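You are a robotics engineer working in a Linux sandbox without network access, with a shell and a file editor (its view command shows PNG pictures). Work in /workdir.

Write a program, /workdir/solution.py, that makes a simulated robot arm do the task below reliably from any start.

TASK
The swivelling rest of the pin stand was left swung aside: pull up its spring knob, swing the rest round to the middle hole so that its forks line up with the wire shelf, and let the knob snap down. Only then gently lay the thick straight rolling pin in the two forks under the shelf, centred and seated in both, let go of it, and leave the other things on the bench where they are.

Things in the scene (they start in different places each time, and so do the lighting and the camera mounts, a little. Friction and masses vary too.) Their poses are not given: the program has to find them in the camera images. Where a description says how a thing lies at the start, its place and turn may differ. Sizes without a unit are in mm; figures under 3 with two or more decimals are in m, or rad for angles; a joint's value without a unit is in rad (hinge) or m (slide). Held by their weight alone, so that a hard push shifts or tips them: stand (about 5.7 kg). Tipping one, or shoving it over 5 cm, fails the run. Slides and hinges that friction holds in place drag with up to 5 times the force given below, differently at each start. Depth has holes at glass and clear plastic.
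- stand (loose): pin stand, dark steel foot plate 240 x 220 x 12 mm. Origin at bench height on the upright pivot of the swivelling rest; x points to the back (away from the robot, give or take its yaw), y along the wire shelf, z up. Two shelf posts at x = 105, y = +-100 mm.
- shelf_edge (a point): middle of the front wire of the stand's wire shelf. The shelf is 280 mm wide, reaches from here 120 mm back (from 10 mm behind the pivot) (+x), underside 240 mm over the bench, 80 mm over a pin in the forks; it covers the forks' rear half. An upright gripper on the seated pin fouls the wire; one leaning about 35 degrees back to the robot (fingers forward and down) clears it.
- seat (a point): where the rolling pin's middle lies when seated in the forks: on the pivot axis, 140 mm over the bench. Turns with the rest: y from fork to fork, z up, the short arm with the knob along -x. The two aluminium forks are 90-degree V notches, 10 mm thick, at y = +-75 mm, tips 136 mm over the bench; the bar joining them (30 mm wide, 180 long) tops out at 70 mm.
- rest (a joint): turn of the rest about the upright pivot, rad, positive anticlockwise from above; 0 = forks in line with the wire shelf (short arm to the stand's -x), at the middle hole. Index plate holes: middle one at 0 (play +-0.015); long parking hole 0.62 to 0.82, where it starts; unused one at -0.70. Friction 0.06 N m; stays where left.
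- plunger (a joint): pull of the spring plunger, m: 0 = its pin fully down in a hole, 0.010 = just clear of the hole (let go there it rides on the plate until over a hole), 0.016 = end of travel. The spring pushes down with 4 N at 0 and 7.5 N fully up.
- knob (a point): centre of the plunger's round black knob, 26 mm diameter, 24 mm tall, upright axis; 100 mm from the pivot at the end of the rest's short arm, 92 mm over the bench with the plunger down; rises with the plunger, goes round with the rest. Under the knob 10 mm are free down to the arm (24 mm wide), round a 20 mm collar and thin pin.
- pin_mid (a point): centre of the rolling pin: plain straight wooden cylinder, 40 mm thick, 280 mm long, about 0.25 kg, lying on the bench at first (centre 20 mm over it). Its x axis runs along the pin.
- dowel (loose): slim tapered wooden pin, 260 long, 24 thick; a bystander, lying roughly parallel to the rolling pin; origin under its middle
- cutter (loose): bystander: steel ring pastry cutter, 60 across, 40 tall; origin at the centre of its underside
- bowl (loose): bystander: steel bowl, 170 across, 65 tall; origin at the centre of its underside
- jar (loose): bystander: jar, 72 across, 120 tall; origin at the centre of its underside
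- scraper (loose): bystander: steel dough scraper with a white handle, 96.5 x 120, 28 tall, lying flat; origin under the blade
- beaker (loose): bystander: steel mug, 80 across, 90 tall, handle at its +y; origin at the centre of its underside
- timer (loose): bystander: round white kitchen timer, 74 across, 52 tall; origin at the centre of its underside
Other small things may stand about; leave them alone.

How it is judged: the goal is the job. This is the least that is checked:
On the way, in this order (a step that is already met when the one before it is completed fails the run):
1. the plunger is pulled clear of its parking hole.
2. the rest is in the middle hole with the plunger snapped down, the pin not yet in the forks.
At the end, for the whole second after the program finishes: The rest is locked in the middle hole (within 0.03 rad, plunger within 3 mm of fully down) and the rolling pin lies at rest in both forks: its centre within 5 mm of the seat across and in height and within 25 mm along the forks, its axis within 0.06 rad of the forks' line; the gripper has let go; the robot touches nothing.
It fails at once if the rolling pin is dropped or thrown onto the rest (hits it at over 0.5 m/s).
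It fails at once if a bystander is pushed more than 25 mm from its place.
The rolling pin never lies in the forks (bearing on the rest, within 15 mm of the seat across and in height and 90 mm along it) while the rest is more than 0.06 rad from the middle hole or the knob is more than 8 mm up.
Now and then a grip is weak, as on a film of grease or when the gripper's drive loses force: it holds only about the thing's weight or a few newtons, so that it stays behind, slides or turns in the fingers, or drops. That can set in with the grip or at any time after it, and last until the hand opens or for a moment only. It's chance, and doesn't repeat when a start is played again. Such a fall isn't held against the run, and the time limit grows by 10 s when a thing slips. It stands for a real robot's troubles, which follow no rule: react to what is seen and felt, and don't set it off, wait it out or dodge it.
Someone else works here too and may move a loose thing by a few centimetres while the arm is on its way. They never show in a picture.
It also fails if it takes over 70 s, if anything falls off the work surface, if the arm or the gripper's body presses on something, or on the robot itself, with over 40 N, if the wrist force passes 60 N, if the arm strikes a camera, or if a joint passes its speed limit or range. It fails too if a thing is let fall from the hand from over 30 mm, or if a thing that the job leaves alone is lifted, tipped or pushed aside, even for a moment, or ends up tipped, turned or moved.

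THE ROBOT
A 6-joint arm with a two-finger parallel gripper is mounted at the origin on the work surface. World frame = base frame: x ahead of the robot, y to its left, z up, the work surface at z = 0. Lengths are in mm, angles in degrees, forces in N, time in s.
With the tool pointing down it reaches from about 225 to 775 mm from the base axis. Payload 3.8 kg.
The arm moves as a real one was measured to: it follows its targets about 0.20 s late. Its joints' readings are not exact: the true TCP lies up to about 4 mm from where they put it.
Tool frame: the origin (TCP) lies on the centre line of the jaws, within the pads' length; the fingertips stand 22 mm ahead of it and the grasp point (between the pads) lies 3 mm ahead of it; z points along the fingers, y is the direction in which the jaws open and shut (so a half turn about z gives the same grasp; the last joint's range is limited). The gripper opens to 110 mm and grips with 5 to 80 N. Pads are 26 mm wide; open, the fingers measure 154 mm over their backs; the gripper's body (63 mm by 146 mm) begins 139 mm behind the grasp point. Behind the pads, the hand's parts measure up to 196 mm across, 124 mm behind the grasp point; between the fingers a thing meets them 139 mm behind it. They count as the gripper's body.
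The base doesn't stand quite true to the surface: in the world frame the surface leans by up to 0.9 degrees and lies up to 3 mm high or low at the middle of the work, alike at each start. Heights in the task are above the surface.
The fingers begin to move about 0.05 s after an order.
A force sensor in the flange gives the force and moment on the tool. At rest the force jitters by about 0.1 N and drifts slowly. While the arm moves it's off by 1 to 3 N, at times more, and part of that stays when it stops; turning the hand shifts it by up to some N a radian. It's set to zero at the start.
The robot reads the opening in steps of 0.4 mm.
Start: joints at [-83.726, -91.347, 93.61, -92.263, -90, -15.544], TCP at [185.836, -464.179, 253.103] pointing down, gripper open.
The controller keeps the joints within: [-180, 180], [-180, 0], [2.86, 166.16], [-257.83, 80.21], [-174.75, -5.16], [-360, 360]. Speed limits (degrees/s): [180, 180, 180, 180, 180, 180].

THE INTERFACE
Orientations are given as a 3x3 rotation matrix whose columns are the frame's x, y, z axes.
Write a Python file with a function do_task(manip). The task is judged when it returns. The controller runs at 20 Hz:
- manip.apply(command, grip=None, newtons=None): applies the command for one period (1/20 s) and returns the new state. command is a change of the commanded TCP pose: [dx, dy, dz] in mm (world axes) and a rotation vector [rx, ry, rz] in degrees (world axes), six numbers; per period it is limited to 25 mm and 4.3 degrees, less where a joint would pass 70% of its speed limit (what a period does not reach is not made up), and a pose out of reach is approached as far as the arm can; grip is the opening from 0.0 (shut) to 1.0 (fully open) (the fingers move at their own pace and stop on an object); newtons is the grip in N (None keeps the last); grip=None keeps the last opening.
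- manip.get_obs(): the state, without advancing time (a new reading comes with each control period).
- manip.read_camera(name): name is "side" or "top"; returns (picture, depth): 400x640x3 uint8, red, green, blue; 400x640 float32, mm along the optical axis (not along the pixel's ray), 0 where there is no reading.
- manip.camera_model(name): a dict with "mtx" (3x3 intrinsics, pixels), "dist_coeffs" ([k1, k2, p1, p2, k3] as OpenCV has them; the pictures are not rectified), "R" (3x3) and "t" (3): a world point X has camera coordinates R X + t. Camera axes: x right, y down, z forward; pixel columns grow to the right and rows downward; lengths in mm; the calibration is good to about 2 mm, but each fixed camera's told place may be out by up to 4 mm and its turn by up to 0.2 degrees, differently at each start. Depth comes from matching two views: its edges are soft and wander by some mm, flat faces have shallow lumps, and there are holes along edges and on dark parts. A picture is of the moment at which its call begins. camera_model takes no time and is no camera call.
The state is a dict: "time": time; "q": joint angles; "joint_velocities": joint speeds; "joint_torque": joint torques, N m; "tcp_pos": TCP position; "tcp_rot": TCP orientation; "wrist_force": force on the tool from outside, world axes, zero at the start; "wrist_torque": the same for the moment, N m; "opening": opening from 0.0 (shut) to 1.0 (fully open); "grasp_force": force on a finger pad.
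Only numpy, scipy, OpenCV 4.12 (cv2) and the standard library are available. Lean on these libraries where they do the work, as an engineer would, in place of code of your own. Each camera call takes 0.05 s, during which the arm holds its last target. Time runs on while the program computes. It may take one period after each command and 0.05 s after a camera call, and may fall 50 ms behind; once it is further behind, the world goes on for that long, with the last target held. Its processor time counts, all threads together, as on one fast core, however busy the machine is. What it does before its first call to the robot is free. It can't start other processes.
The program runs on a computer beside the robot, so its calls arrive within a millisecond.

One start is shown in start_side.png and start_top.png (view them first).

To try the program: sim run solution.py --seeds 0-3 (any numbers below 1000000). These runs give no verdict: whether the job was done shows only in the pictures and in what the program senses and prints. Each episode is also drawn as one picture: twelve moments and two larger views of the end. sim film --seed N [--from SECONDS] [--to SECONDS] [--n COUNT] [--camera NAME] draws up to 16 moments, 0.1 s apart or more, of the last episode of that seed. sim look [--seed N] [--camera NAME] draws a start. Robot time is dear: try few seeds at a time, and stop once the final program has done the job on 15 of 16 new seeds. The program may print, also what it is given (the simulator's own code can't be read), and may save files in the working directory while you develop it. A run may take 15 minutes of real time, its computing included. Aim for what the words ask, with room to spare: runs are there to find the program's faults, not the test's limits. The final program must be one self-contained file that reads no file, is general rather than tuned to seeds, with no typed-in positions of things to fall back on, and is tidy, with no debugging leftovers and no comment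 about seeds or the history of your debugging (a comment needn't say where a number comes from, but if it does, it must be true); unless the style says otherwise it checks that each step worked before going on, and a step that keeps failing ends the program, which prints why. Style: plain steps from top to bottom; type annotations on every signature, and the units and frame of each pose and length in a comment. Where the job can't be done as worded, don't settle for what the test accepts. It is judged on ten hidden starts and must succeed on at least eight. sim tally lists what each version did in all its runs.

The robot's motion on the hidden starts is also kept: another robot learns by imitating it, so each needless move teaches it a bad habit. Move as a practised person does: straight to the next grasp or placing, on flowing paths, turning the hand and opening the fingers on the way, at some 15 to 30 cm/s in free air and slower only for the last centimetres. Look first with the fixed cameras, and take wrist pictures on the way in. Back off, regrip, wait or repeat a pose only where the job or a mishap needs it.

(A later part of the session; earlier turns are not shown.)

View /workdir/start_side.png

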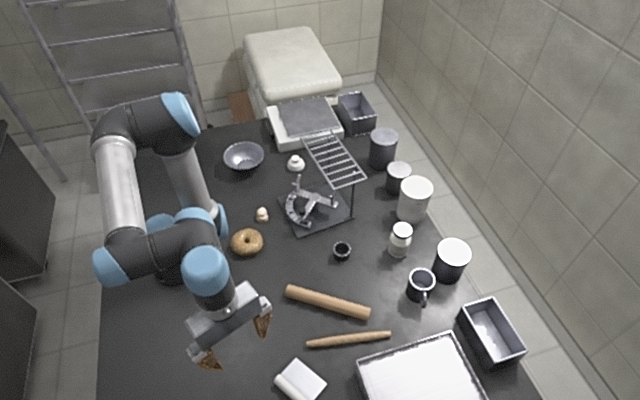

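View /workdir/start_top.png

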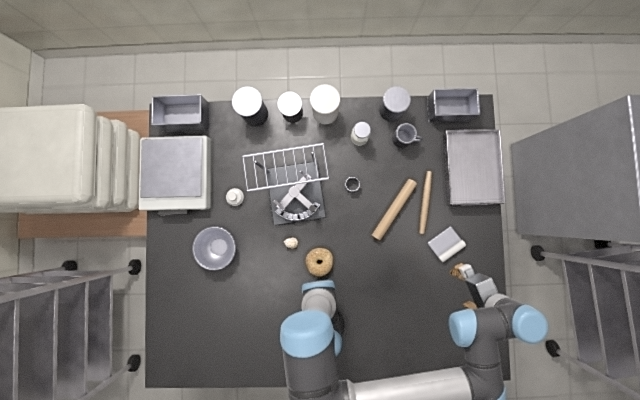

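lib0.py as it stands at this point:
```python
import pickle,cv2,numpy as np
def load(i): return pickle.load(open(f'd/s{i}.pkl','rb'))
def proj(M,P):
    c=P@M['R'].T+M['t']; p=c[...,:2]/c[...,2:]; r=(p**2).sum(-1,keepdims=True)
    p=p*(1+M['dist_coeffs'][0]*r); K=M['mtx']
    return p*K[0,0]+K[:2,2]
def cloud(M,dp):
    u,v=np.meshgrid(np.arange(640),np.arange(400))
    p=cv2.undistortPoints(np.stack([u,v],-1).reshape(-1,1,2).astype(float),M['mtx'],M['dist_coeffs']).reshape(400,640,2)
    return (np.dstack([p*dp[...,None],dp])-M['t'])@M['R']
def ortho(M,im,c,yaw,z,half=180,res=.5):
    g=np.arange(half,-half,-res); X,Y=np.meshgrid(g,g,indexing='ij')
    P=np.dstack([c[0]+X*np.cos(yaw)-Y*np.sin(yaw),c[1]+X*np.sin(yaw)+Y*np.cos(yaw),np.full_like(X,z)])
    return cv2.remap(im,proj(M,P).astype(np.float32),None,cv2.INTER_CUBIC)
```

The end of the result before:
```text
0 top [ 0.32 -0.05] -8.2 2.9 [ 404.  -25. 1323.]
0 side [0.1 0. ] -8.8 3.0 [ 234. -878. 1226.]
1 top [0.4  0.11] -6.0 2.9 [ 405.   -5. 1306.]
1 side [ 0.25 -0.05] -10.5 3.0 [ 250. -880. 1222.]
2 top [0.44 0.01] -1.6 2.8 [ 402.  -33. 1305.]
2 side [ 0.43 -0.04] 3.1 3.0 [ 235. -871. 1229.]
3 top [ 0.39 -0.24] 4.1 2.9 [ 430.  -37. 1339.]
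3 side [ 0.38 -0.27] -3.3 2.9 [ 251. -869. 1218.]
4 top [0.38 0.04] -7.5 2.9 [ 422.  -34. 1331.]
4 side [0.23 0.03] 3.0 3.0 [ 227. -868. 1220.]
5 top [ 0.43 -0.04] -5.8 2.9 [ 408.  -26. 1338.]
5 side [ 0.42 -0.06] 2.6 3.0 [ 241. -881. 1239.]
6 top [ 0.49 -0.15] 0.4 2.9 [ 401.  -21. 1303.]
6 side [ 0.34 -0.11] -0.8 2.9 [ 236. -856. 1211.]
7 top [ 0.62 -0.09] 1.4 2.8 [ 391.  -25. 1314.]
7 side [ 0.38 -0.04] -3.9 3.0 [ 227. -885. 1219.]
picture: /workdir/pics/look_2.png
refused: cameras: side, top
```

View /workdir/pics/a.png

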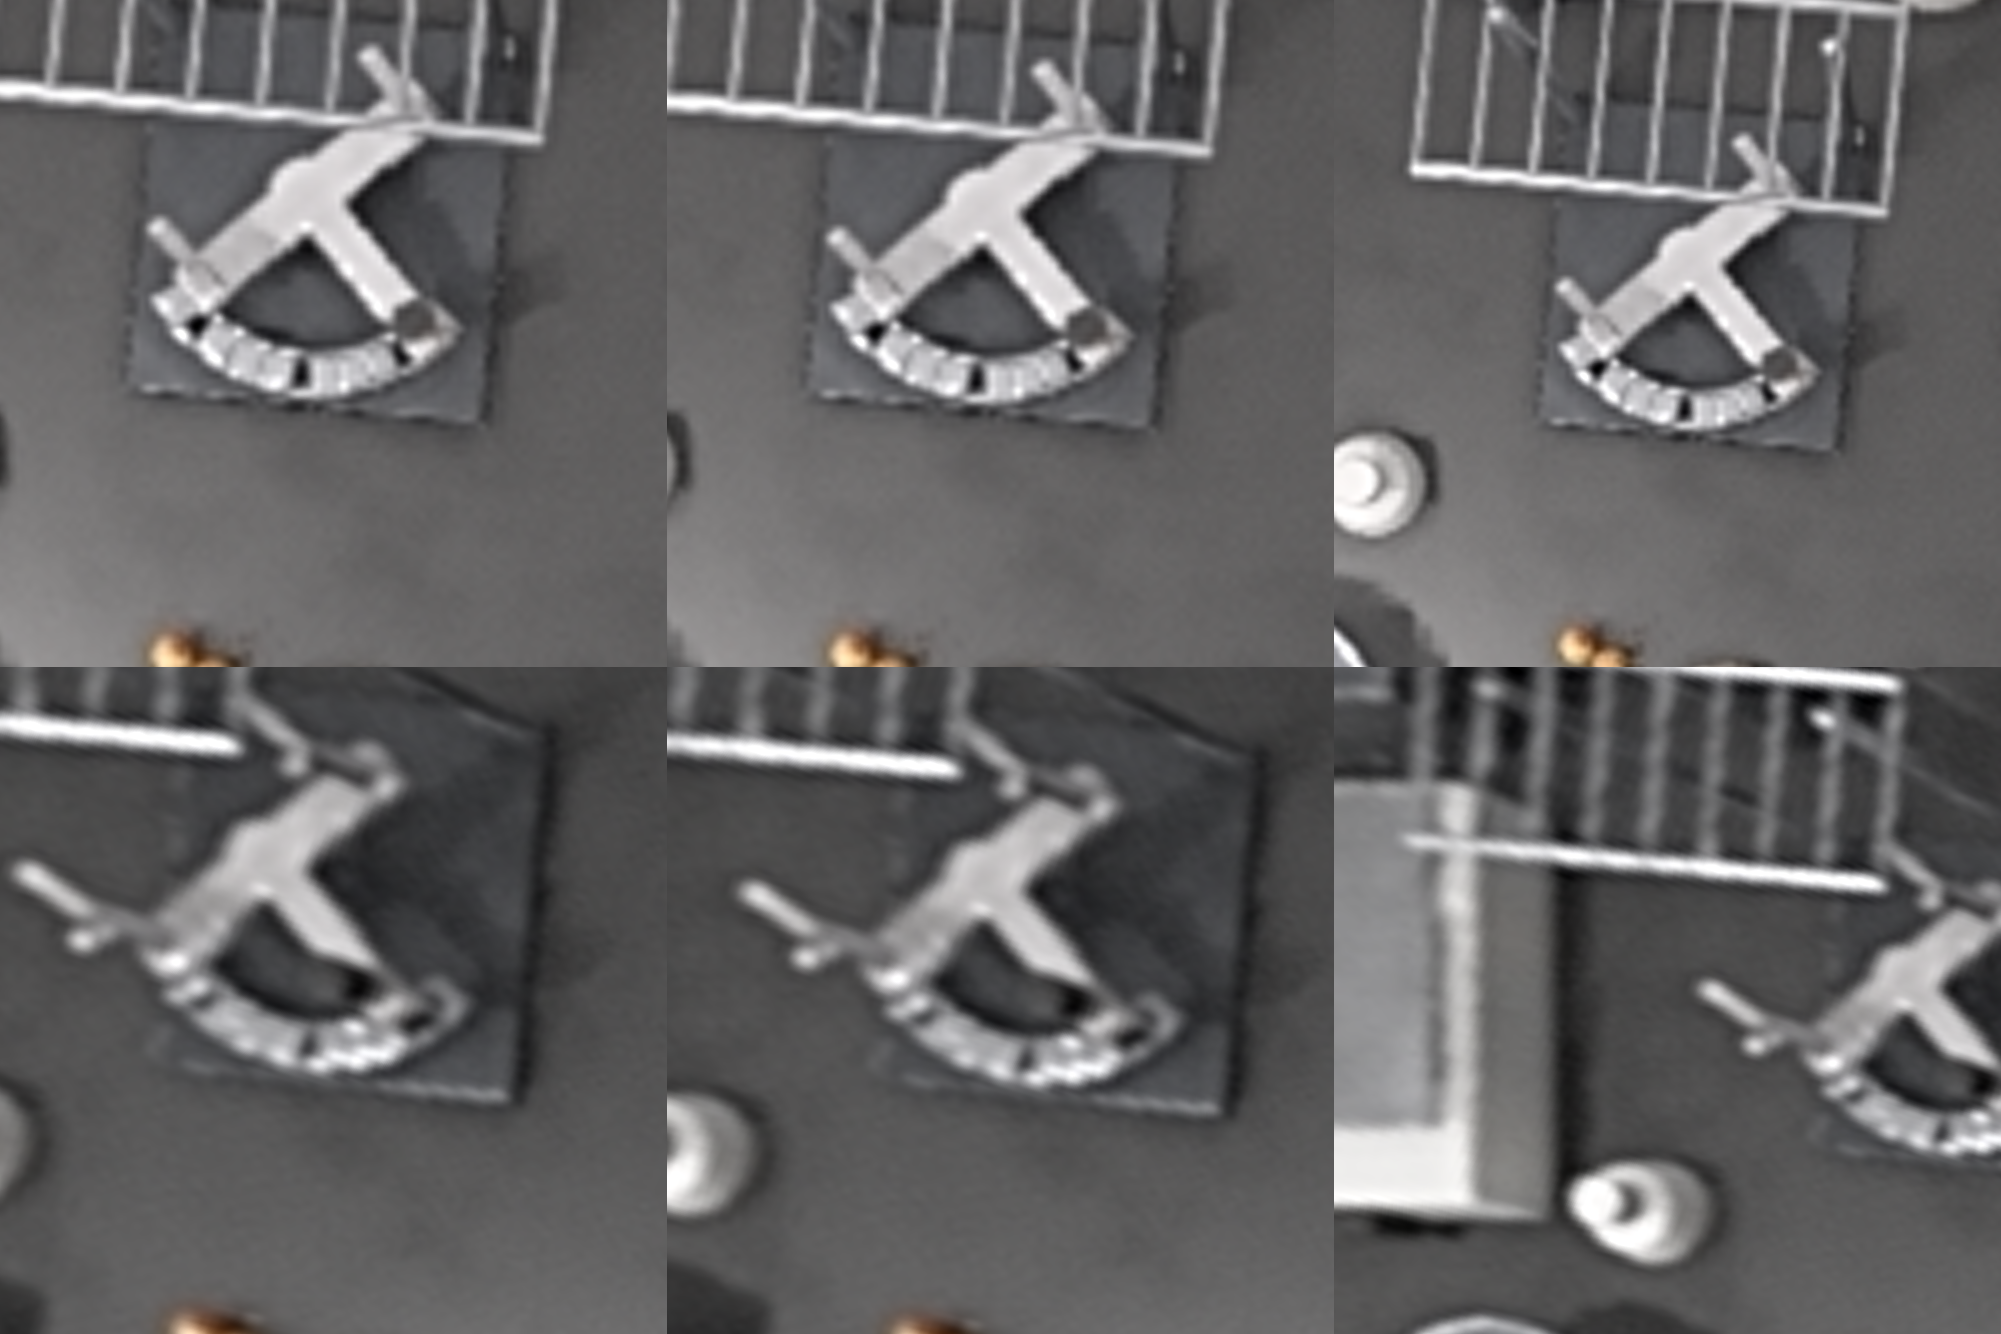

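```bash
cd /workdir; cat > v3.py <<'E'
from lib0 import *
from scipy.optimize import minimize
from scipy.ndimage import map_coordinates
def shelf():
    P=[];
    for x in (10,130): P+=[(x,y,243) for y in np.arange(-138,139,6)]
    for y in np.arange(-140,141,35): P+=[(x,y,243) for x in np.arange(20,125,8)]
    return np.array(P,float)
S=shelf()
def place(P,p):
    c,s=np.cos(p[2]),np.sin(p[2]); return P@np.array([[c,s,0],[-s,c,0],[0,0,1]])+[p[0],p[1],0]
acc={}
for i in range(8):
  d=load(i); out=[]
  for n in ('top','side'):
    M=d[n+'_m'];im=np.mean([a[0] for a in d[n]],0).astype(np.float32); g=im.mean(2)
    r=np.clip(cv2.GaussianBlur(g,(0,0),.7)-cv2.GaussianBlur(g,(0,0),2),-15,15)
    if n=='top':
      o=ortho(M,r,(550,100),0,243,half=400,res=3);best=(-1e9,)
      for yaw in np.radians(np.arange(-30,31,1.5)):
        T=np.zeros((130,130),np.float32);q=place(S,(0,0,yaw));T[np.rint(65-q[:,0]/3).astype(int),np.rint(65-q[:,1]/3).astype(int)]=1
        _,v,_,l=cv2.minMaxLoc(cv2.matchTemplate(o,T,cv2.TM_CCORR))
        best=max(best,(v,950-3*(l[1]+65),500-3*(l[0]+65),yaw))
      p=np.array(best[1:])
    for sg in (1.0,.5):
      rr=cv2.GaussianBlur(r,(0,0),sg)
      f=lambda p:-map_coordinates(rr,proj(M,place(S,(p[0],p[1],p[2]/100)))[:,::-1].T,order=1).mean()
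      p0=p*[1,1,100];p=minimize(f,p0,method='Nelder-Mead',options=dict(initial_simplex=p0+np.r_[np.zeros((1,3)),np.eye(3)*2])).x/[1,1,100]
    out.append(p)
    for z in (243,70,38): acc.setdefault((n,z),[]).append(ortho(M,g,p,p[2],z,half=160,res=.5))
  print(i,out[0].round(3),(out[1]-out[0]).round(3))
R=[]
for n in ('top','side'):
  r=[]
  for z in (243,70,38):
    a=cv2.cvtColor(np.clip(np.mean(acc[n,z],0),0,255).astype(np.uint8),cv2.COLOR_GRAY2BGR)
    a[320,:]=a[:,320]=(0,0,255)
    for k in range(20,640,100): a[k,::4]=a[::4,k]=(0,255,0)
    if z==38:
      for rr in (86,114): cv2.circle(a,(320,320),2*rr,(255,128,0),1)
    r.append(a)
  R.append(np.hstack(r))
cv2.imwrite('pics/a.png',np.vstack(R))
E
python3 v3.py
```

View /workdir/pics/a.png

```text
0 [ 6.35741e+02  1.51190e+02 -9.70000e-02] [-4.402 -2.577  0.005]
1 [5.57114e+02 2.84992e+02 3.26000e-01] [ 1.555 -6.017  0.008]
2 [ 6.11780e+02  2.50087e+02 -5.90000e-02] [ 6.749  7.82  -0.018]
3 [5.31149e+02 1.73004e+02 1.61000e-01] [ 2.912  3.71  -0.02 ]
4 [ 6.29267e+02  2.37655e+02 -6.90000e-02] [-0.43  -1.937  0.008]
5 [6.55007e+02 9.43890e+01 2.60000e-02] [1.632e+00 5.725e+00 3.000e-03]
6 [5.91075e+02 1.26320e+02 6.90000e-02] [2.606e+00 5.865e+00 1.000e-03]
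7 [6.87115e+02 1.22306e+02 4.00000e-03] [2.220e-01 6.029e+00 6.000e-03]
```

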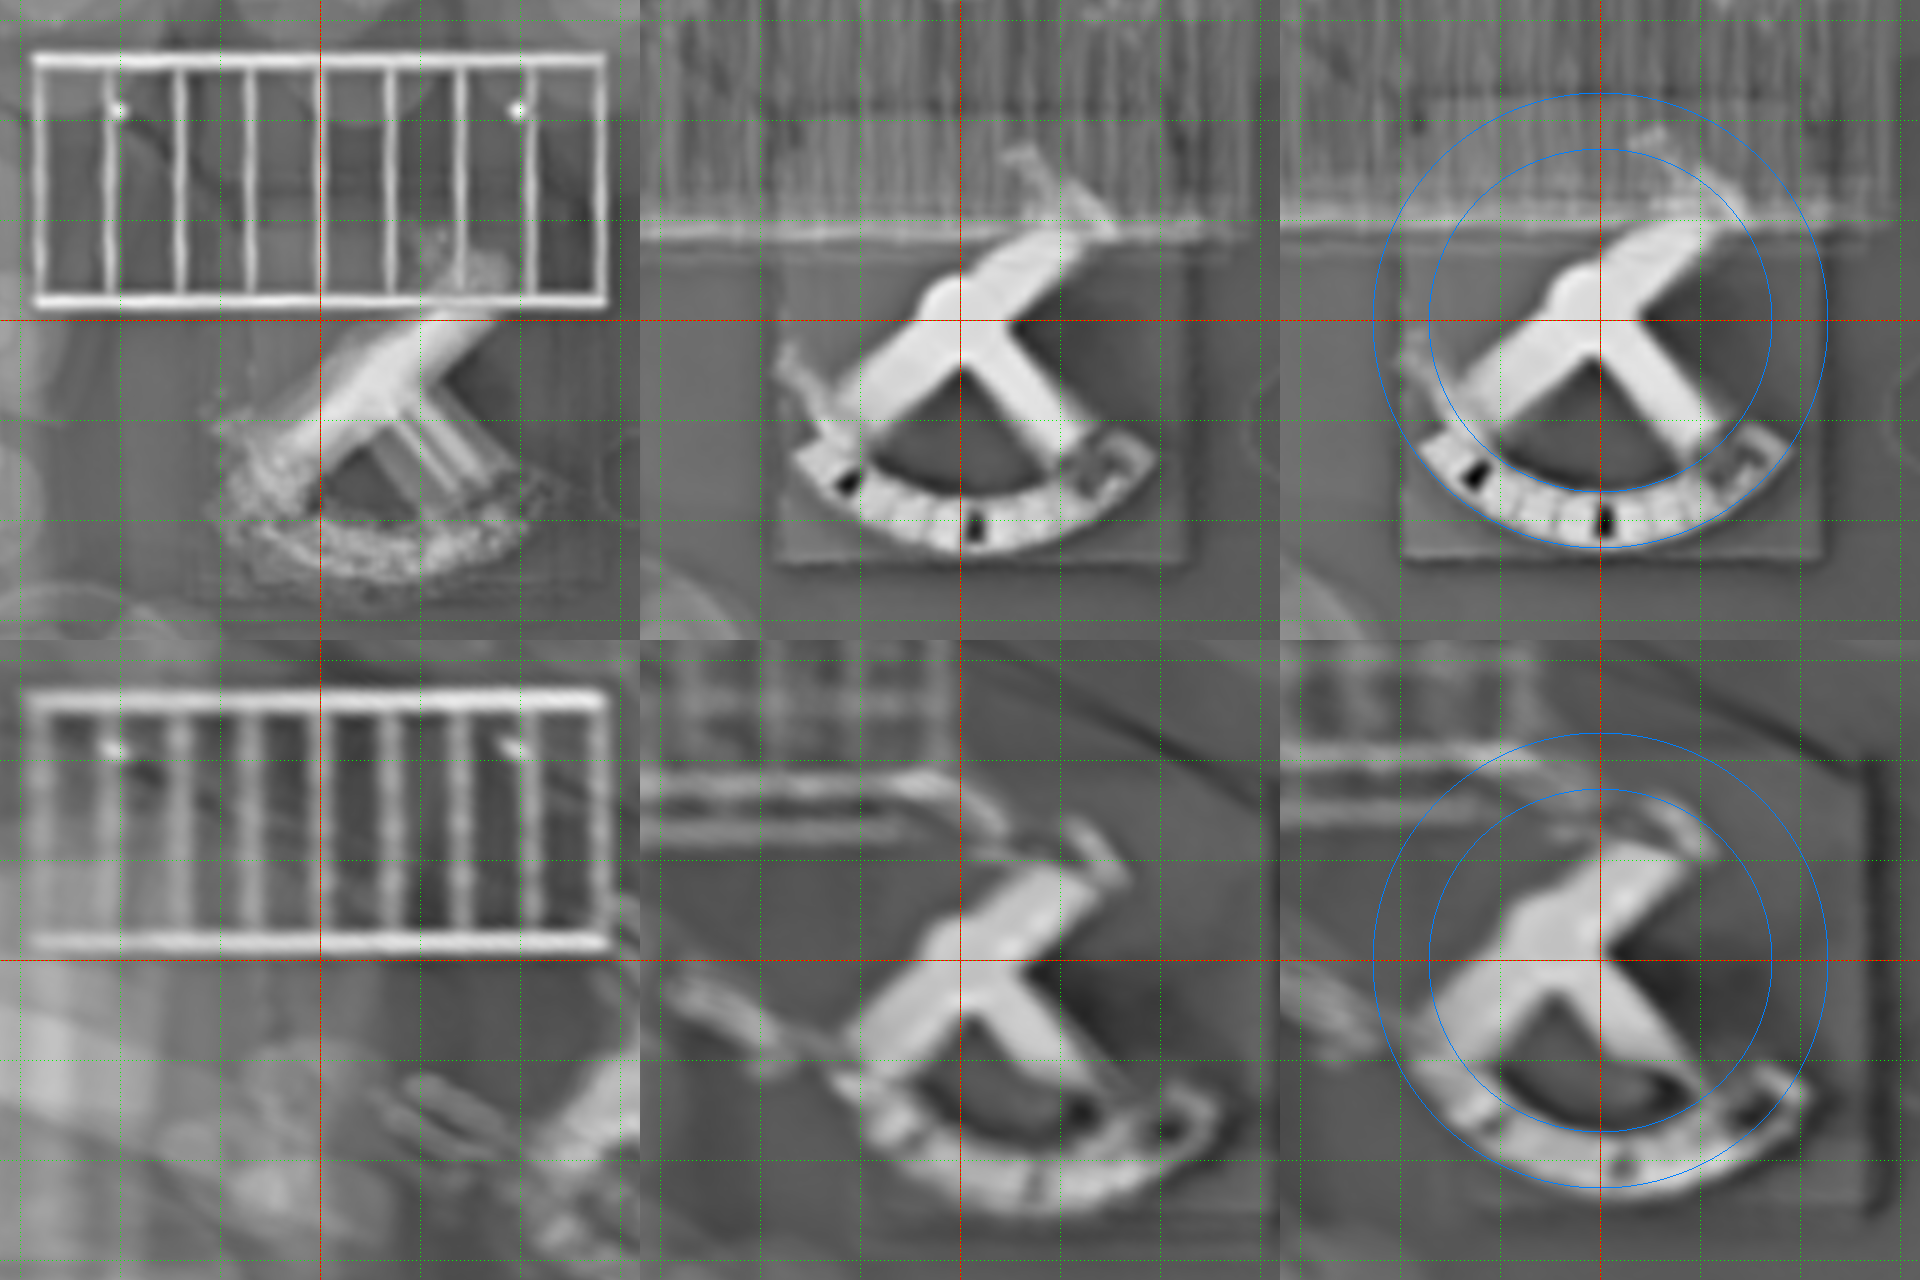

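```bash
cd /workdir; cat > p1.py <<'E'
"""Swing the pin stand's rest to its middle hole, then lay the rolling pin in its forks.

Lengths are in mm, angles in rad, forces in N and times in s unless a comment says otherwise.
Frames: world = robot base. Stand = origin on the pivot at bench height, x to the back, y along
the shelf, z up. Rest = the stand frame turned about z by the rest's angle. Tool = origin at the
TCP, z along the fingers, y along the jaws' travel.
"""
from __future__ import annotations

from dataclasses import dataclass, replace
from typing import Any, Callable, Sequence

import cv2
import numpy as np
from scipy.interpolate import BSpline
from scipy.spatial.transform import Rotation, Slerp

cv2.setNumThreads(1)
Array = np.ndarray
UP = np.array([0.0, 0.0, 1.0])

# The things (mm; heights are over the bench).
SHELF_HEIGHT = 243.0       # middle of the shelf's wires
BAR_HEIGHT = 70.0          # top of the rest's bar and short arm
INDEX_HEIGHT = 26.0        # top of the index plate
KNOB_RADIUS = 100.0        # pivot to knob
KNOB_HEIGHT = 92.0         # centre of the knob, plunger down
KNOB_WIDTH = 26.0
SEAT_HEIGHT = 140.0        # centre of the seated rolling pin
PIN_RADIUS = 20.0
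PIN_LENGTH = 280.0
WORK_MIDDLE = np.array([500.0, 0.0])  # world x, y of the middle of the arm's reach


class Failure(Exception):
    """A step cannot be done; the message says why."""


def unit(v: Array) -> Array:
    """The vector, or each row, scaled to length 1."""
    return v / np.linalg.norm(v, axis=-1, keepdims=True)


def turn_z(angle: float) -> Array:
    """Matrix of a turn about z by `angle` (rad)."""
    c, s = np.cos(angle), np.sin(angle)
    return np.array([[c, -s, 0.0], [s, c, 0.0], [0.0, 0.0, 1.0]])


# ---------------------------------------------------------------- cameras

class Camera:
    """A fixed camera and its latest picture."""

    def __init__(self, manip: Any, name: str) -> None:
        model = manip.camera_model(name)
        self.manip, self.name = manip, name
        self.mtx = np.array(model["mtx"], float)
        self.dist = np.array(model["dist_coeffs"], float)
        self.rot = np.array(model["R"], float)            # world axes to camera axes
        self.centre = -self.rot.T @ np.array(model["t"])  # world, mm
        self.grey = self.warmth = self.wood = self.depth = np.zeros((1, 1), np.float32)

    def shoot(self) -> None:
        """Take a picture: brightness, red minus blue, a wood-colour mask and depth (mm)."""
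        picture, self.depth = self.manip.read_camera(self.name)
        red, green, blue = cv2.split(picture.astype(np.float32))
        self.grey = (red + green + blue) / 3
        self.warmth = red - blue
        self.wood = ((self.warmth > 0.13 * red + 8) & (green > blue + 4) & (red > green)).astype(np.uint8)

    def sample(self, image: Array, points: Array) -> Array:
        """Values of `image` where the world points (rows x columns x 3, mm) appear in it."""
        local = (points - self.centre) @ self.rot.T
        x, y = local[..., 0] / local[..., 2], local[..., 1] / local[..., 2]
        r2 = x * x + y * y
        k1, k2, p1, p2, k3 = self.dist
        radial = 1 + r2 * (k1 + r2 * (k2 + r2 * k3))
        u = self.mtx[0, 0] * (x * radial + 2 * p1 * x * y + p2 * (r2 + 2 * x * x)) + self.mtx[0, 2]
        v = self.mtx[1, 1] * (y * radial + 2 * p2 * x * y + p1 * (r2 + 2 * y * y)) + self.mtx[1, 2]
        return cv2.remap(image, u.astype(np.float32), v.astype(np.float32), cv2.INTER_LINEAR,
                         borderMode=cv2.BORDER_REPLICATE)

    def points(self, rows: Array, cols: Array) -> Array:
        """World points (mm) of the given pixels, from their depth."""
        pixels = np.column_stack([cols, rows]).astype(float)[:, None]
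        rays = cv2.undistortPoints(pixels, self.mtx, self.dist)[:, 0]
        local = np.column_stack([rays, np.ones(len(rays))]) * self.depth[rows, cols, None]
        return local @ self.rot + self.centre


def peak_offsets(response: Array, step: float, floor: float) -> tuple[Array, Array]:
    """Each row's peak, in mm from the row's middle, and whether it is a clear one."""
    middle = response.shape[1] // 2
    nearness = 1 - 0.4 * (np.arange(-middle, middle + 1) / middle) ** 2
    best = np.argmax(response * nearness, axis=1)
    inner = np.clip(best, 1, 2 * middle - 1)
    before, at, after = (response[np.arange(len(best)), inner + k] for k in (-1, 0, 1))
    fraction = np.clip(0.5 * (after - before) / np.maximum(2 * at - before - after, 1e-3), -1, 1)
    return (inner + fraction - middle) * step, (best == inner) & (at > floor)


def robust_step(jacobian: Array, offsets: Array, weights: Array, damping: Array) -> Array:
    """Damped least-squares step that explains the `offsets` (mm) and discounts stray ones."""
    step = np.zeros(jacobian.shape[1])
    for scale in (8.0, 4.0, 2.0, 2.0):
        weighted = jacobian.T * weights / (1 + ((offsets - jacobian @ step) / scale) ** 2) ** 2
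        step = np.linalg.solve(weighted @ jacobian + np.diag(damping), weighted @ offsets)
    return step


@dataclass(frozen=True)
class Bench:
    """The bench top. Depth gives its lean well, but its height worse than the stated z = 0."""
    slope: Array  # dz/dx and dz/dy, world

    def height(self, xy: Array) -> Array:
        """World z (mm) of the bench at world x, y (mm)."""
        return (xy[..., :2] - WORK_MIDDLE) @ self.slope

    def axes(self) -> Array:
        """Turn that takes the world's z to the bench's normal."""
        return Rotation.from_rotvec([self.slope[1], -self.slope[0], 0.0]).as_matrix()


def measure_bench(cameras: Sequence[Camera]) -> Bench:
    """Fit a plane to the bench in each depth picture and average their slopes."""
    slopes = []
    for camera in cameras:
        rows, cols = np.nonzero(camera.depth[::4, ::4])
        cloud = camera.points(4 * rows, 4 * cols)
        cloud = cloud[np.all(np.abs(cloud - [*WORK_MIDDLE, 0]) < [350, 550, 25], axis=1)]
        design = np.column_stack([cloud[:, :2] - WORK_MIDDLE, np.ones(len(cloud))])
        near = np.ones(len(cloud), bool)
        for band in (12, 8, 6, 6, 6):
            plane = np.linalg.lstsq(design[near], cloud[near, 2], rcond=None)[0]
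            near = np.abs(design @ plane - cloud[:, 2]) < band
        slopes.append(plane[:2])
    return Bench(np.mean(slopes, axis=0))


# ---------------------------------------------------------------- finding the stand

@dataclass(frozen=True)
class Stand:
    """Where the stand is and how its rest is turned."""
    bench: Bench
    xy: Array           # pivot, world, mm
    yaw: float          # world x to stand x, rad
    rest: float         # stand x to rest x, rad
    match: float = 0.0  # share of the model's outline that the pictures bear out

    def axes(self, angle: float = 0.0) -> Array:
        """World axes of the stand frame turned by `angle` (rad) about the pivot."""
        return self.bench.axes() @ turn_z(self.yaw + angle)

    def world(self, local: Array | Sequence[float], angle: float = 0.0) -> Array:
        """World place (mm) of points given (mm) in the stand frame turned by `angle` (rad)."""
        return np.asarray(local, float) @ self.axes(angle).T + [*self.xy, self.bench.height(self.xy)]


def stand_outline() -> tuple[Array, Array, Array, Array]:
    """Points (mm) on the shelf's wires and on the edges of the bright metal parts.

    Returns the points, their outward normals, which of them lie on wires, and which turn with
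    the rest. The last are in the rest frame, the others in the stand frame.
    """
    rows = [(x, y, SHELF_HEIGHT, 1, 0, 1, 0) for x in (10, 130) for y in np.arange(-133, 134, 7)]
    rows += [(x, y, SHELF_HEIGHT, 0, 1, 1, 0) for y in range(-140, 141, 35) for x in range(25, 116, 10)]
    for angle in np.arange(-0.8, 0.81, 0.08):
        out_x, out_y = -np.cos(angle), -np.sin(angle)
        rows += [(r * out_x, r * out_y, INDEX_HEIGHT, s * out_x, s * out_y, 0, 0) for r, s in ((86, -1), (114, 1))]
    for side in (-1, 1):
        rows += [(15 * side, y * end, BAR_HEIGHT, side, 0, 0, 1) for end in (-1, 1) for y in range(24, 65, 5)]
        rows += [(-x, 12 * side, BAR_HEIGHT, 0, side, 0, 1) for x in range(26, 77, 5)]
    table = np.array(rows, float)
    return table[:, :3], np.column_stack([table[:, 3:5], np.zeros(len(table))]), table[:, 5] > 0, table[:, 6] > 0


OUTLINE, OUTLINE_NORMALS, ON_WIRE, ON_REST = stand_outline()


def fit_stand(cameras: Sequence[Camera], stand: Stand, rounds: int = 3) -> Stand:
    """Pull the stand's outline onto the wires and edges within 9 mm of it in the pictures."""
    step = 1.5                          # mm between samples across the outline
    across = step * np.arange(-10, 11)
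    for _ in range(rounds):
        points = np.where(ON_REST[:, None], stand.world(OUTLINE, stand.rest), stand.world(OUTLINE))
        normals = np.where(ON_REST[:, None], OUTLINE_NORMALS @ stand.axes(stand.rest).T,
                           OUTLINE_NORMALS @ stand.axes().T)
        lever = np.cross(points - stand.world([0, 0, 0]), normals)[:, 2]
        jacobian = np.tile(np.column_stack([normals[:, :2], lever, lever * ON_REST]), (len(cameras), 1))
        found = []
        for camera in cameras:
            profile = camera.sample(camera.grey, points[:, None] + across[:, None] * normals[:, None])
            ridge = profile[:, 4:-4] - np.maximum(profile[:, :-8], profile[:, 8:])
            edge = (profile[:, 2:-6] - profile[:, 6:-2]) / 2
            found.append(peak_offsets(np.where(ON_WIRE[:, None], ridge, edge), step, 7.0))
        offsets, clear = (np.concatenate(part) for part in zip(*found))
        change = robust_step(jacobian, offsets, clear, np.array([0.5, 0.5, 2e3, 1e3]))
        match = np.mean(clear & (np.abs(offsets - jacobian @ change) < 2.5))
        stand = Stand(stand.bench, stand.xy + change[:2], stand.yaw + change[2], stand.rest + change[3], match)
    return stand


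def search_stand(cameras: Sequence[Camera], around: Stand, reach: float, turns: Array) -> Stand:
    """Best match of shelf and index plate within `reach` (mm) and `turns` (rad) of `around`."""
    cell, half = 4.0, 40                # mm per cell; half the template's side in cells
    margin = int(reach / cell)
    line = cell * np.arange(-half - margin, half + margin + 1)
    x, y = np.meshgrid(line, line, indexing="ij")
    layers = []
    for height, blur in ((SHELF_HEIGHT, 1.5), (INDEX_HEIGHT, 5.0)):
        grid = around.world(np.dstack([x, y, np.full_like(x, height)]))
        views = [camera.sample(camera.grey, grid) for camera in cameras]
        layers.append(sum(np.clip(v - cv2.GaussianBlur(v, (0, 0), blur), -15, 15) for v in views))
    arc = np.array([(-r * np.cos(a), -r * np.sin(a), 0) for r in (92, 100, 108) for a in np.arange(-0.8, 0.81, 0.05)])
    size = 2 * margin + 1
    windows = [np.lib.stride_tricks.sliding_window_view(layer, (size, size)) for layer in layers]
    scores = []
    for turn in turns:
        score = np.zeros((size, size), np.float32)
        for window, model in zip(windows, (OUTLINE[ON_WIRE], arc)):
            cells = np.clip(np.rint(model @ turn_z(turn).T / cell).astype(int) + half, 0, 2 * half)
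            score += window[cells[:, 0], cells[:, 1]].sum(axis=0)
        scores.append(score)
    k, i, j = np.unravel_index(np.argmax(scores), np.shape(scores))
    return replace(around, xy=around.world([cell * (i - margin), cell * (j - margin), 0])[:2], yaw=around.yaw + turns[k])


def search_rest(cameras: Sequence[Camera], stand: Stand) -> Stand:
    """The turn of the rest at which its bar and short arm stand out best."""
    angles = np.arange(-0.8, 0.95, 0.03)
    edge, outward = OUTLINE[ON_REST], 5 * OUTLINE_NORMALS[ON_REST]
    turns = Rotation.from_euler("z", angles).as_matrix().transpose(0, 2, 1)
    inside, outside = stand.world((edge - outward) @ turns), stand.world((edge + outward) @ turns)
    contrast = sum(np.clip(c.sample(c.grey, inside) - c.sample(c.grey, outside), -40, 40) for c in cameras)
    return replace(stand, rest=angles[np.argmax(contrast.sum(axis=1))])


def find_stand(top: Camera, side: Camera, bench: Bench) -> Stand:
    """Search the whole bench for the stand, and shift both cameras' places to agree on it."""
    rough = search_stand([top], Stand(bench, WORK_MIDDLE, 0.0, 0.0), 380, np.arange(-0.7, 0.71, 0.035))
    rough = search_stand([top, side], rough, 44, np.arange(-0.06, 0.061, 0.02))
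    rough = search_rest([top, side], rough)
    by_top, by_side = fit_stand([top], rough, 4), fit_stand([side], rough, 4)
    if by_top.match < 0.4:
        raise Failure("the stand is not to be seen")
    agreed = by_top.xy + [0.4, 0.2] * (by_side.xy - by_top.xy)  # the side camera looks along y
    top.centre[:2] += agreed - by_top.xy
    side.centre[:2] += agreed - by_side.xy
    return fit_stand([top, side], replace(by_top, xy=agreed))


def follow_stand(cameras: Sequence[Camera], stand: Stand) -> Stand:
    """The stand as the latest pictures show it, allowing for a shift of some centimetres."""
    best = fit_stand(cameras, search_rest(cameras, stand))
    rough = search_stand(cameras, stand, 72, np.arange(-0.3, 0.31, 0.03))
    if np.linalg.norm(rough.xy - best.xy) > 6 or abs(rough.yaw - best.yaw) > 0.05:
        shifted = fit_stand(cameras, search_rest(cameras, rough))
        if shifted.match > best.match:
            best = shifted
    return best


# ---------------------------------------------------------------- finding the rolling pin

@dataclass(frozen=True)
class Pin:
    """Where the rolling pin is."""
    centre: Array       # world, mm
    axis: Array         # unit vector, world
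    match: float = 0.0  # share of its outline that the pictures bear out


def thick_wood(camera: Camera) -> Array:
    """World points (mm) in the middle of wood-coloured things that are thicker than the dowel."""
    inset = cv2.distanceTransform(camera.wood, cv2.DIST_L2, 5)
    half_width = inset * camera.depth / camera.mtx[0, 0]
    rows, cols = np.nonzero((half_width > 15) & (inset > cv2.dilate(inset, np.ones((3, 3))) - 0.7))
    if len(rows) == 0:
        return np.zeros((0, 3))
    surface = camera.points(rows, cols)
    core = surface + PIN_RADIUS * unit(surface - camera.centre)
    return core[(core[:, 2] > -15) & (np.linalg.norm(core[:, :2], axis=1) < 950)]


def search_pin(cameras: Sequence[Camera]) -> Pin | None:
    """The pin-long stretch of a straight line that is best filled with thick wood."""
    core = np.vstack([thick_wood(camera) for camera in cameras])
    if len(core) < 20:
        return None
    random = np.random.default_rng(0)
    core = random.permutation(core)[:400]
    first, second = core[random.integers(len(core), size=(2, 400))]
    gap = np.linalg.norm(second - first, axis=1)
    usable = (gap > 60) & (gap < PIN_LENGTH)
    if not usable.any():
        return None
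    middles, axes = (first + second)[usable][:80] / 2, unit((second - first)[usable][:80])
    spokes = core - middles[:, None]
    along = np.einsum("hpi,hi->hp", spokes, axes)
    on_line = ((spokes ** 2).sum(axis=2) - along ** 2 < 14 ** 2) & (np.abs(along) < 0.65 * PIN_LENGTH)
    filled = [len(np.unique(a[m] // 12)) + m.mean() for a, m in zip(along, on_line)]
    members = core[on_line[np.argmax(filled)]]
    centre = members.mean(axis=0)
    axis = np.linalg.svd(members - centre, full_matrices=False)[2][0]
    # Slide a pin-long window along the line to where wood lies inside it and none beyond its ends.
    stations = 4.0 * np.arange(-75, 76)
    wood = sum(c.sample(c.wood, (centre + stations[:, None] * axis)[None])[0].astype(float) for c in cameras)
    window = np.r_[-np.ones(4), np.ones(int(PIN_LENGTH / 4) + 1), -np.ones(4)]
    return Pin(centre + stations[np.argmax(np.correlate(wood, window, "same"))] * axis, axis)


def fit_pin(cameras: Sequence[Camera], pin: Pin, bench: Bench | None = None) -> Pin:
    """Pull the pin's outline onto the wood's edges; given a `bench`, the pin is kept lying on it."""
    step = 2.0                          # mm between samples across the outline
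    across = step * np.arange(-9, 10)
    stations = np.linspace(-125, 125, 22)[:, None]
    rim = np.linspace(-0.6, 0.6, 5)[:, None]
    for _ in range(4):
        if bench is not None:
            normal = bench.axes()[:, 2]
            pin = Pin(np.r_[pin.centre[:2], bench.height(pin.centre) + PIN_RADIUS],
                      unit(pin.axis - normal * (pin.axis @ normal)))
        rows, found = [], []
        for camera in cameras:
            sight = unit(pin.centre - camera.centre)
            flank = unit(np.cross(pin.axis, sight))
            away = np.cross(flank, pin.axis) * np.sign(sight @ pin.axis)
            points, normals = [], []
            for side in (-1, 1):
                points += [stations * pin.axis + side * PIN_RADIUS * flank,
                           side * PIN_LENGTH / 2 * pin.axis
                           + PIN_RADIUS * (np.sin(rim) * flank - side * np.cos(rim) * away)]
                normals += [np.tile(side * flank, (len(stations), 1)),
                            np.tile(side * unit(pin.axis - sight * (pin.axis @ sight)), (len(rim), 1))]
            points, normals = np.vstack(points), np.vstack(normals)
            profile = camera.sample(camera.warmth, pin.centre + points[:, None] + across[:, None] * normals[:, None])
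            found.append(peak_offsets(profile[:, :-4] - profile[:, 4:], step, 10.0))
            rows.append(np.column_stack([normals, np.cross(np.outer(points @ pin.axis, pin.axis), normals)]))
        jacobian = np.vstack(rows)
        offsets, clear = (np.concatenate(part) for part in zip(*found))
        level = 0.0 if bench is None else 1e9
        damping = np.array([0.1, 0.1, 0.1 + level, 500 + level, 500 + level, 500])
        change = robust_step(jacobian, offsets, clear, damping)
        match = np.mean(clear & (np.abs(offsets - jacobian @ change) < 5))
        pin = Pin(pin.centre + change[:3], Rotation.from_rotvec(change[3:]).apply(pin.axis), match)
    return pin


def find_pin(cameras: Sequence[Camera], bench: Bench) -> Pin | None:
    """The rolling pin, wherever it lies or is held; None if too little of it shows."""
    rough = search_pin(cameras)
    if rough is None:
        return None
    pin = fit_pin(cameras, rough)
    if abs(pin.centre[2] - bench.height(pin.centre) - PIN_RADIUS) < 10 and abs(pin.axis[2]) < 0.06:
        pin = fit_pin(cameras, pin, bench)
    return pin if pin.match > 0.3 else None
E
cat > t1.py <<'E'
import time,sys,pickle
from p1 import *
import lib0
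class M:
    def __init__(s,d): s.d=d;s.k=0
    def camera_model(s,n): return s.d[n+'_m']
    def read_camera(s,n): return s.d[n][s.k]
np.set_printoptions(precision=3,suppress=True)
T=[]
for i in range(8):
    m=M(lib0.load(i));C=[Camera(m,'top'),Camera(m,'side')]
    t0=time.process_time()
    for c in C:c.shoot()
    t1=time.process_time();b=measure_bench(C);s=find_stand(*C,b);t2=time.process_time()
    print(i,s.xy,round(s.yaw,3),round(s.rest,3),round(s.match,2),'t',round(t1-t0,3),round(t2-t1,3))
    for c in C:
        q=fit_stand([c],s);print('    ',c.name,q.xy-s.xy,round(q.yaw-s.yaw,3),round(q.rest-s.rest,3),round(q.match,2))
    m.k=1
    for c in C:c.shoot()
    t0=time.process_time();q=follow_stand(C,replace(s,xy=s.xy+[20,-35],yaw=s.yaw+.1));t1=time.process_time()
    print('     follow',q.xy-s.xy,round(q.yaw-s.yaw,3),round(q.rest-s.rest,3),round(t1-t0,3))
    p=find_pin(C,b);t2=time.process_time();r=search_pin(C);f=fit_pin(C,r)
    print('     pin',p,round(t2-t1,3),r.centre-p.centre,f.centre-p.centre,f.axis[2].round(3),[fit_pin([c],p,b).centre-p.centre for c in C])
    ims=[]
    for c in C:
        im=m.d[c.name][1][0][...,::-1].copy();im[c.wood>0,1]=255
        im=cv2.resize(im,None,fx=2,fy=2)
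        MM=dict(R=c.rot,t=-c.rot@c.centre,mtx=c.mtx,dist_coeffs=c.dist)
        P=np.vstack([np.where(ON_REST[:,None],s.world(OUTLINE,s.rest),s.world(OUTLINE)),p.centre+np.linspace(-140,140,30)[:,None]*p.axis,s.world([[-100,0,104]],s.rest)])
        for u,v in lib0.proj(MM,P)*2+.5: im[int(round(v)),int(round(u))]=(0,0,255)
        ims.append(im[180:680,400:900])
    T.append(np.vstack(ims))
cv2.imwrite('pics/a.png',np.vstack([np.hstack(T[:4]),np.hstack(T[4:])]))
E
OMP_NUM_THREADS=1 python3 t1.py
```

View /workdir/pics/a.png

```text
0 [634.281 149.852] -0.092 0.785 0.86 t 0.02 0.564
     top [0.   0.04] -0.0 -0.004 0.91
     side [0.003 0.01 ] 0.0 0.009 0.81
     follow [-0.005  0.006] -0.0 0.001 0.035
     pin Pin(centre=array([ 420.558, -197.379,   19.729]), axis=array([ 0.866, -0.499,  0.003]), match=np.float64(1.0)) 0.024 [-1.19   2.798 -9.173] [-0.531 -0.29   3.31 ] 0.002 [array([-2.643,  0.341, -0.01 ]), array([1.484, 1.009, 0.005])]
1 [558.704 283.059] 0.329 0.69 0.74 t 0.006 0.673
     top [ 0.009 -0.012] 0.001 -0.004 0.86
     side [-0.003  0.035] -0.001 0.012 0.62
     follow [-0.01   0.031] -0.0 -0.0 0.025
     pin Pin(centre=array([ 461.804, -328.93 ,   19.58 ]), axis=array([-0.037,  0.997, -0.065]), match=np.float64(1.0)) 0.014 [ 1.214 -3.888 -8.908] [0. 0. 0.] -0.065 [array([ 0.55 , -2.141,  0.103]), array([-0.514,  3.938,  0.099])]
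2 [615.112 250.708] -0.061 0.735 0.74 t 0.007 0.593
     top [ 0.017 -0.047] 0.004 -0.002 0.85
     side [ 0.022 -0.023] -0.004 -0.012 0.63
     follow [ 0.011 -0.074] 0.001 -0.002 0.025
     pin Pin(centre=array([ 564.049, -348.738,   20.638]), axis=array([ 0.661, -0.751,  0.006]), match=np.float64(1.0)) 0.02 [-1.917  1.336  0.308] [ 1.054  0.798 -4.566] 0.009 [array([ 0.05 ,  2.074, -0.002]), array([ 0.201, -1.442,  0.001])]
3 [532.923 171.883] 0.162 0.646 0.79 t 0.007 0.568
     top [ 0.003 -0.055] -0.001 -0.006 0.91
     side [ 0.006 -0.05 ] 0.003 0.03 0.7
     follow [-0.015 -0.007] 0.0 -0.0 0.024
     pin Pin(centre=array([ 534.044, -120.231,   20.789]), axis=array([ 0.981, -0.193,  0.008]), match=np.float64(1.0)) 0.016 [-0.801  1.11  -1.983] [-0.138 -0.312  1.678] 0.011 [array([ 0.183, -0.457,  0.003]), array([ 0.195,  0.707, -0.002])]
4 [630.22  236.707] -0.065 0.759 0.8 t 0.006 0.497
     top [-0.004  0.029] -0.002 -0.009 0.92
     side [0.014 0.05 ] 0.002 0.026 0.69
     follow [ 0.028 -0.067] 0.001 -0.001 0.024
     pin Pin(centre=array([ 601.579, -134.656,   20.512]), axis=array([-0.633,  0.774, -0.003]), match=np.float64(1.0)) 0.02 [ 1.739 -4.506 -0.924] [-0.348 -0.021  1.02 ] -0.016 [array([-0.343, -0.121, -0.002]), array([ 0.415, -0.024,  0.002])]
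5 [656.507  94.485] 0.029 0.633 0.85 t 0.005 0.638
     top [0.004 0.055] -0.0 -0.009 0.88
     side [-0.003  0.046] -0.0 0.025 0.85
     follow [-0.02   0.006] 0.0 -0.002 0.028
     pin Pin(centre=array([ 465.283, -126.755,   19.829]), axis=array([-0.729,  0.684, -0.006]), match=np.float64(1.0)) 0.019 [-0.104 -3.386 -1.58 ] [ 0.199 -0.152 -3.027] -0.031 [array([ 0.344, -0.266,  0.002]), array([-0.388, -0.998, -0.003])]
6 [593.414 126.595] 0.07 0.829 0.87 t 0.006 0.531
     top [0.02  0.033] 0.0 -0.009 0.95
     side [0.022 0.028] -0.001 0.021 0.78
     follow [0.019 0.013] -0.0 -0.002 0.03
     pin Pin(centre=array([ 385.841, -445.457,   20.067]), axis=array([-0.782, -0.624, -0.005]), match=np.float64(0.9814814814814815)) 0.022 [-6.015 -5.775 -1.713] [0.096 0.13  2.172] 0.004 [array([ 0.793, -0.058,  0.006]), array([-1.405, -0.596, -0.011])]
7 [686.699 122.234] 0.008 0.682 0.72 t 0.005 0.517
     top [0.063 0.068] -0.001 -0.004 0.82
     side [-0.029 -0.03 ] 0.002 0.035 0.65
     follow [-0.028 -0.016] 0.0 0.0 0.022
     pin Pin(centre=array([ 574.168, -284.283,   20.845]), axis=array([ 0.928, -0.372,  0.009]), match=np.float64(1.0)) 0.018 [ 0.328  0.89  -2.008] [-0.048  0.152  0.264] 0.016 [array([ 0.397, -0.045,  0.003]), array([-0.556,  0.268, -0.005])]
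```

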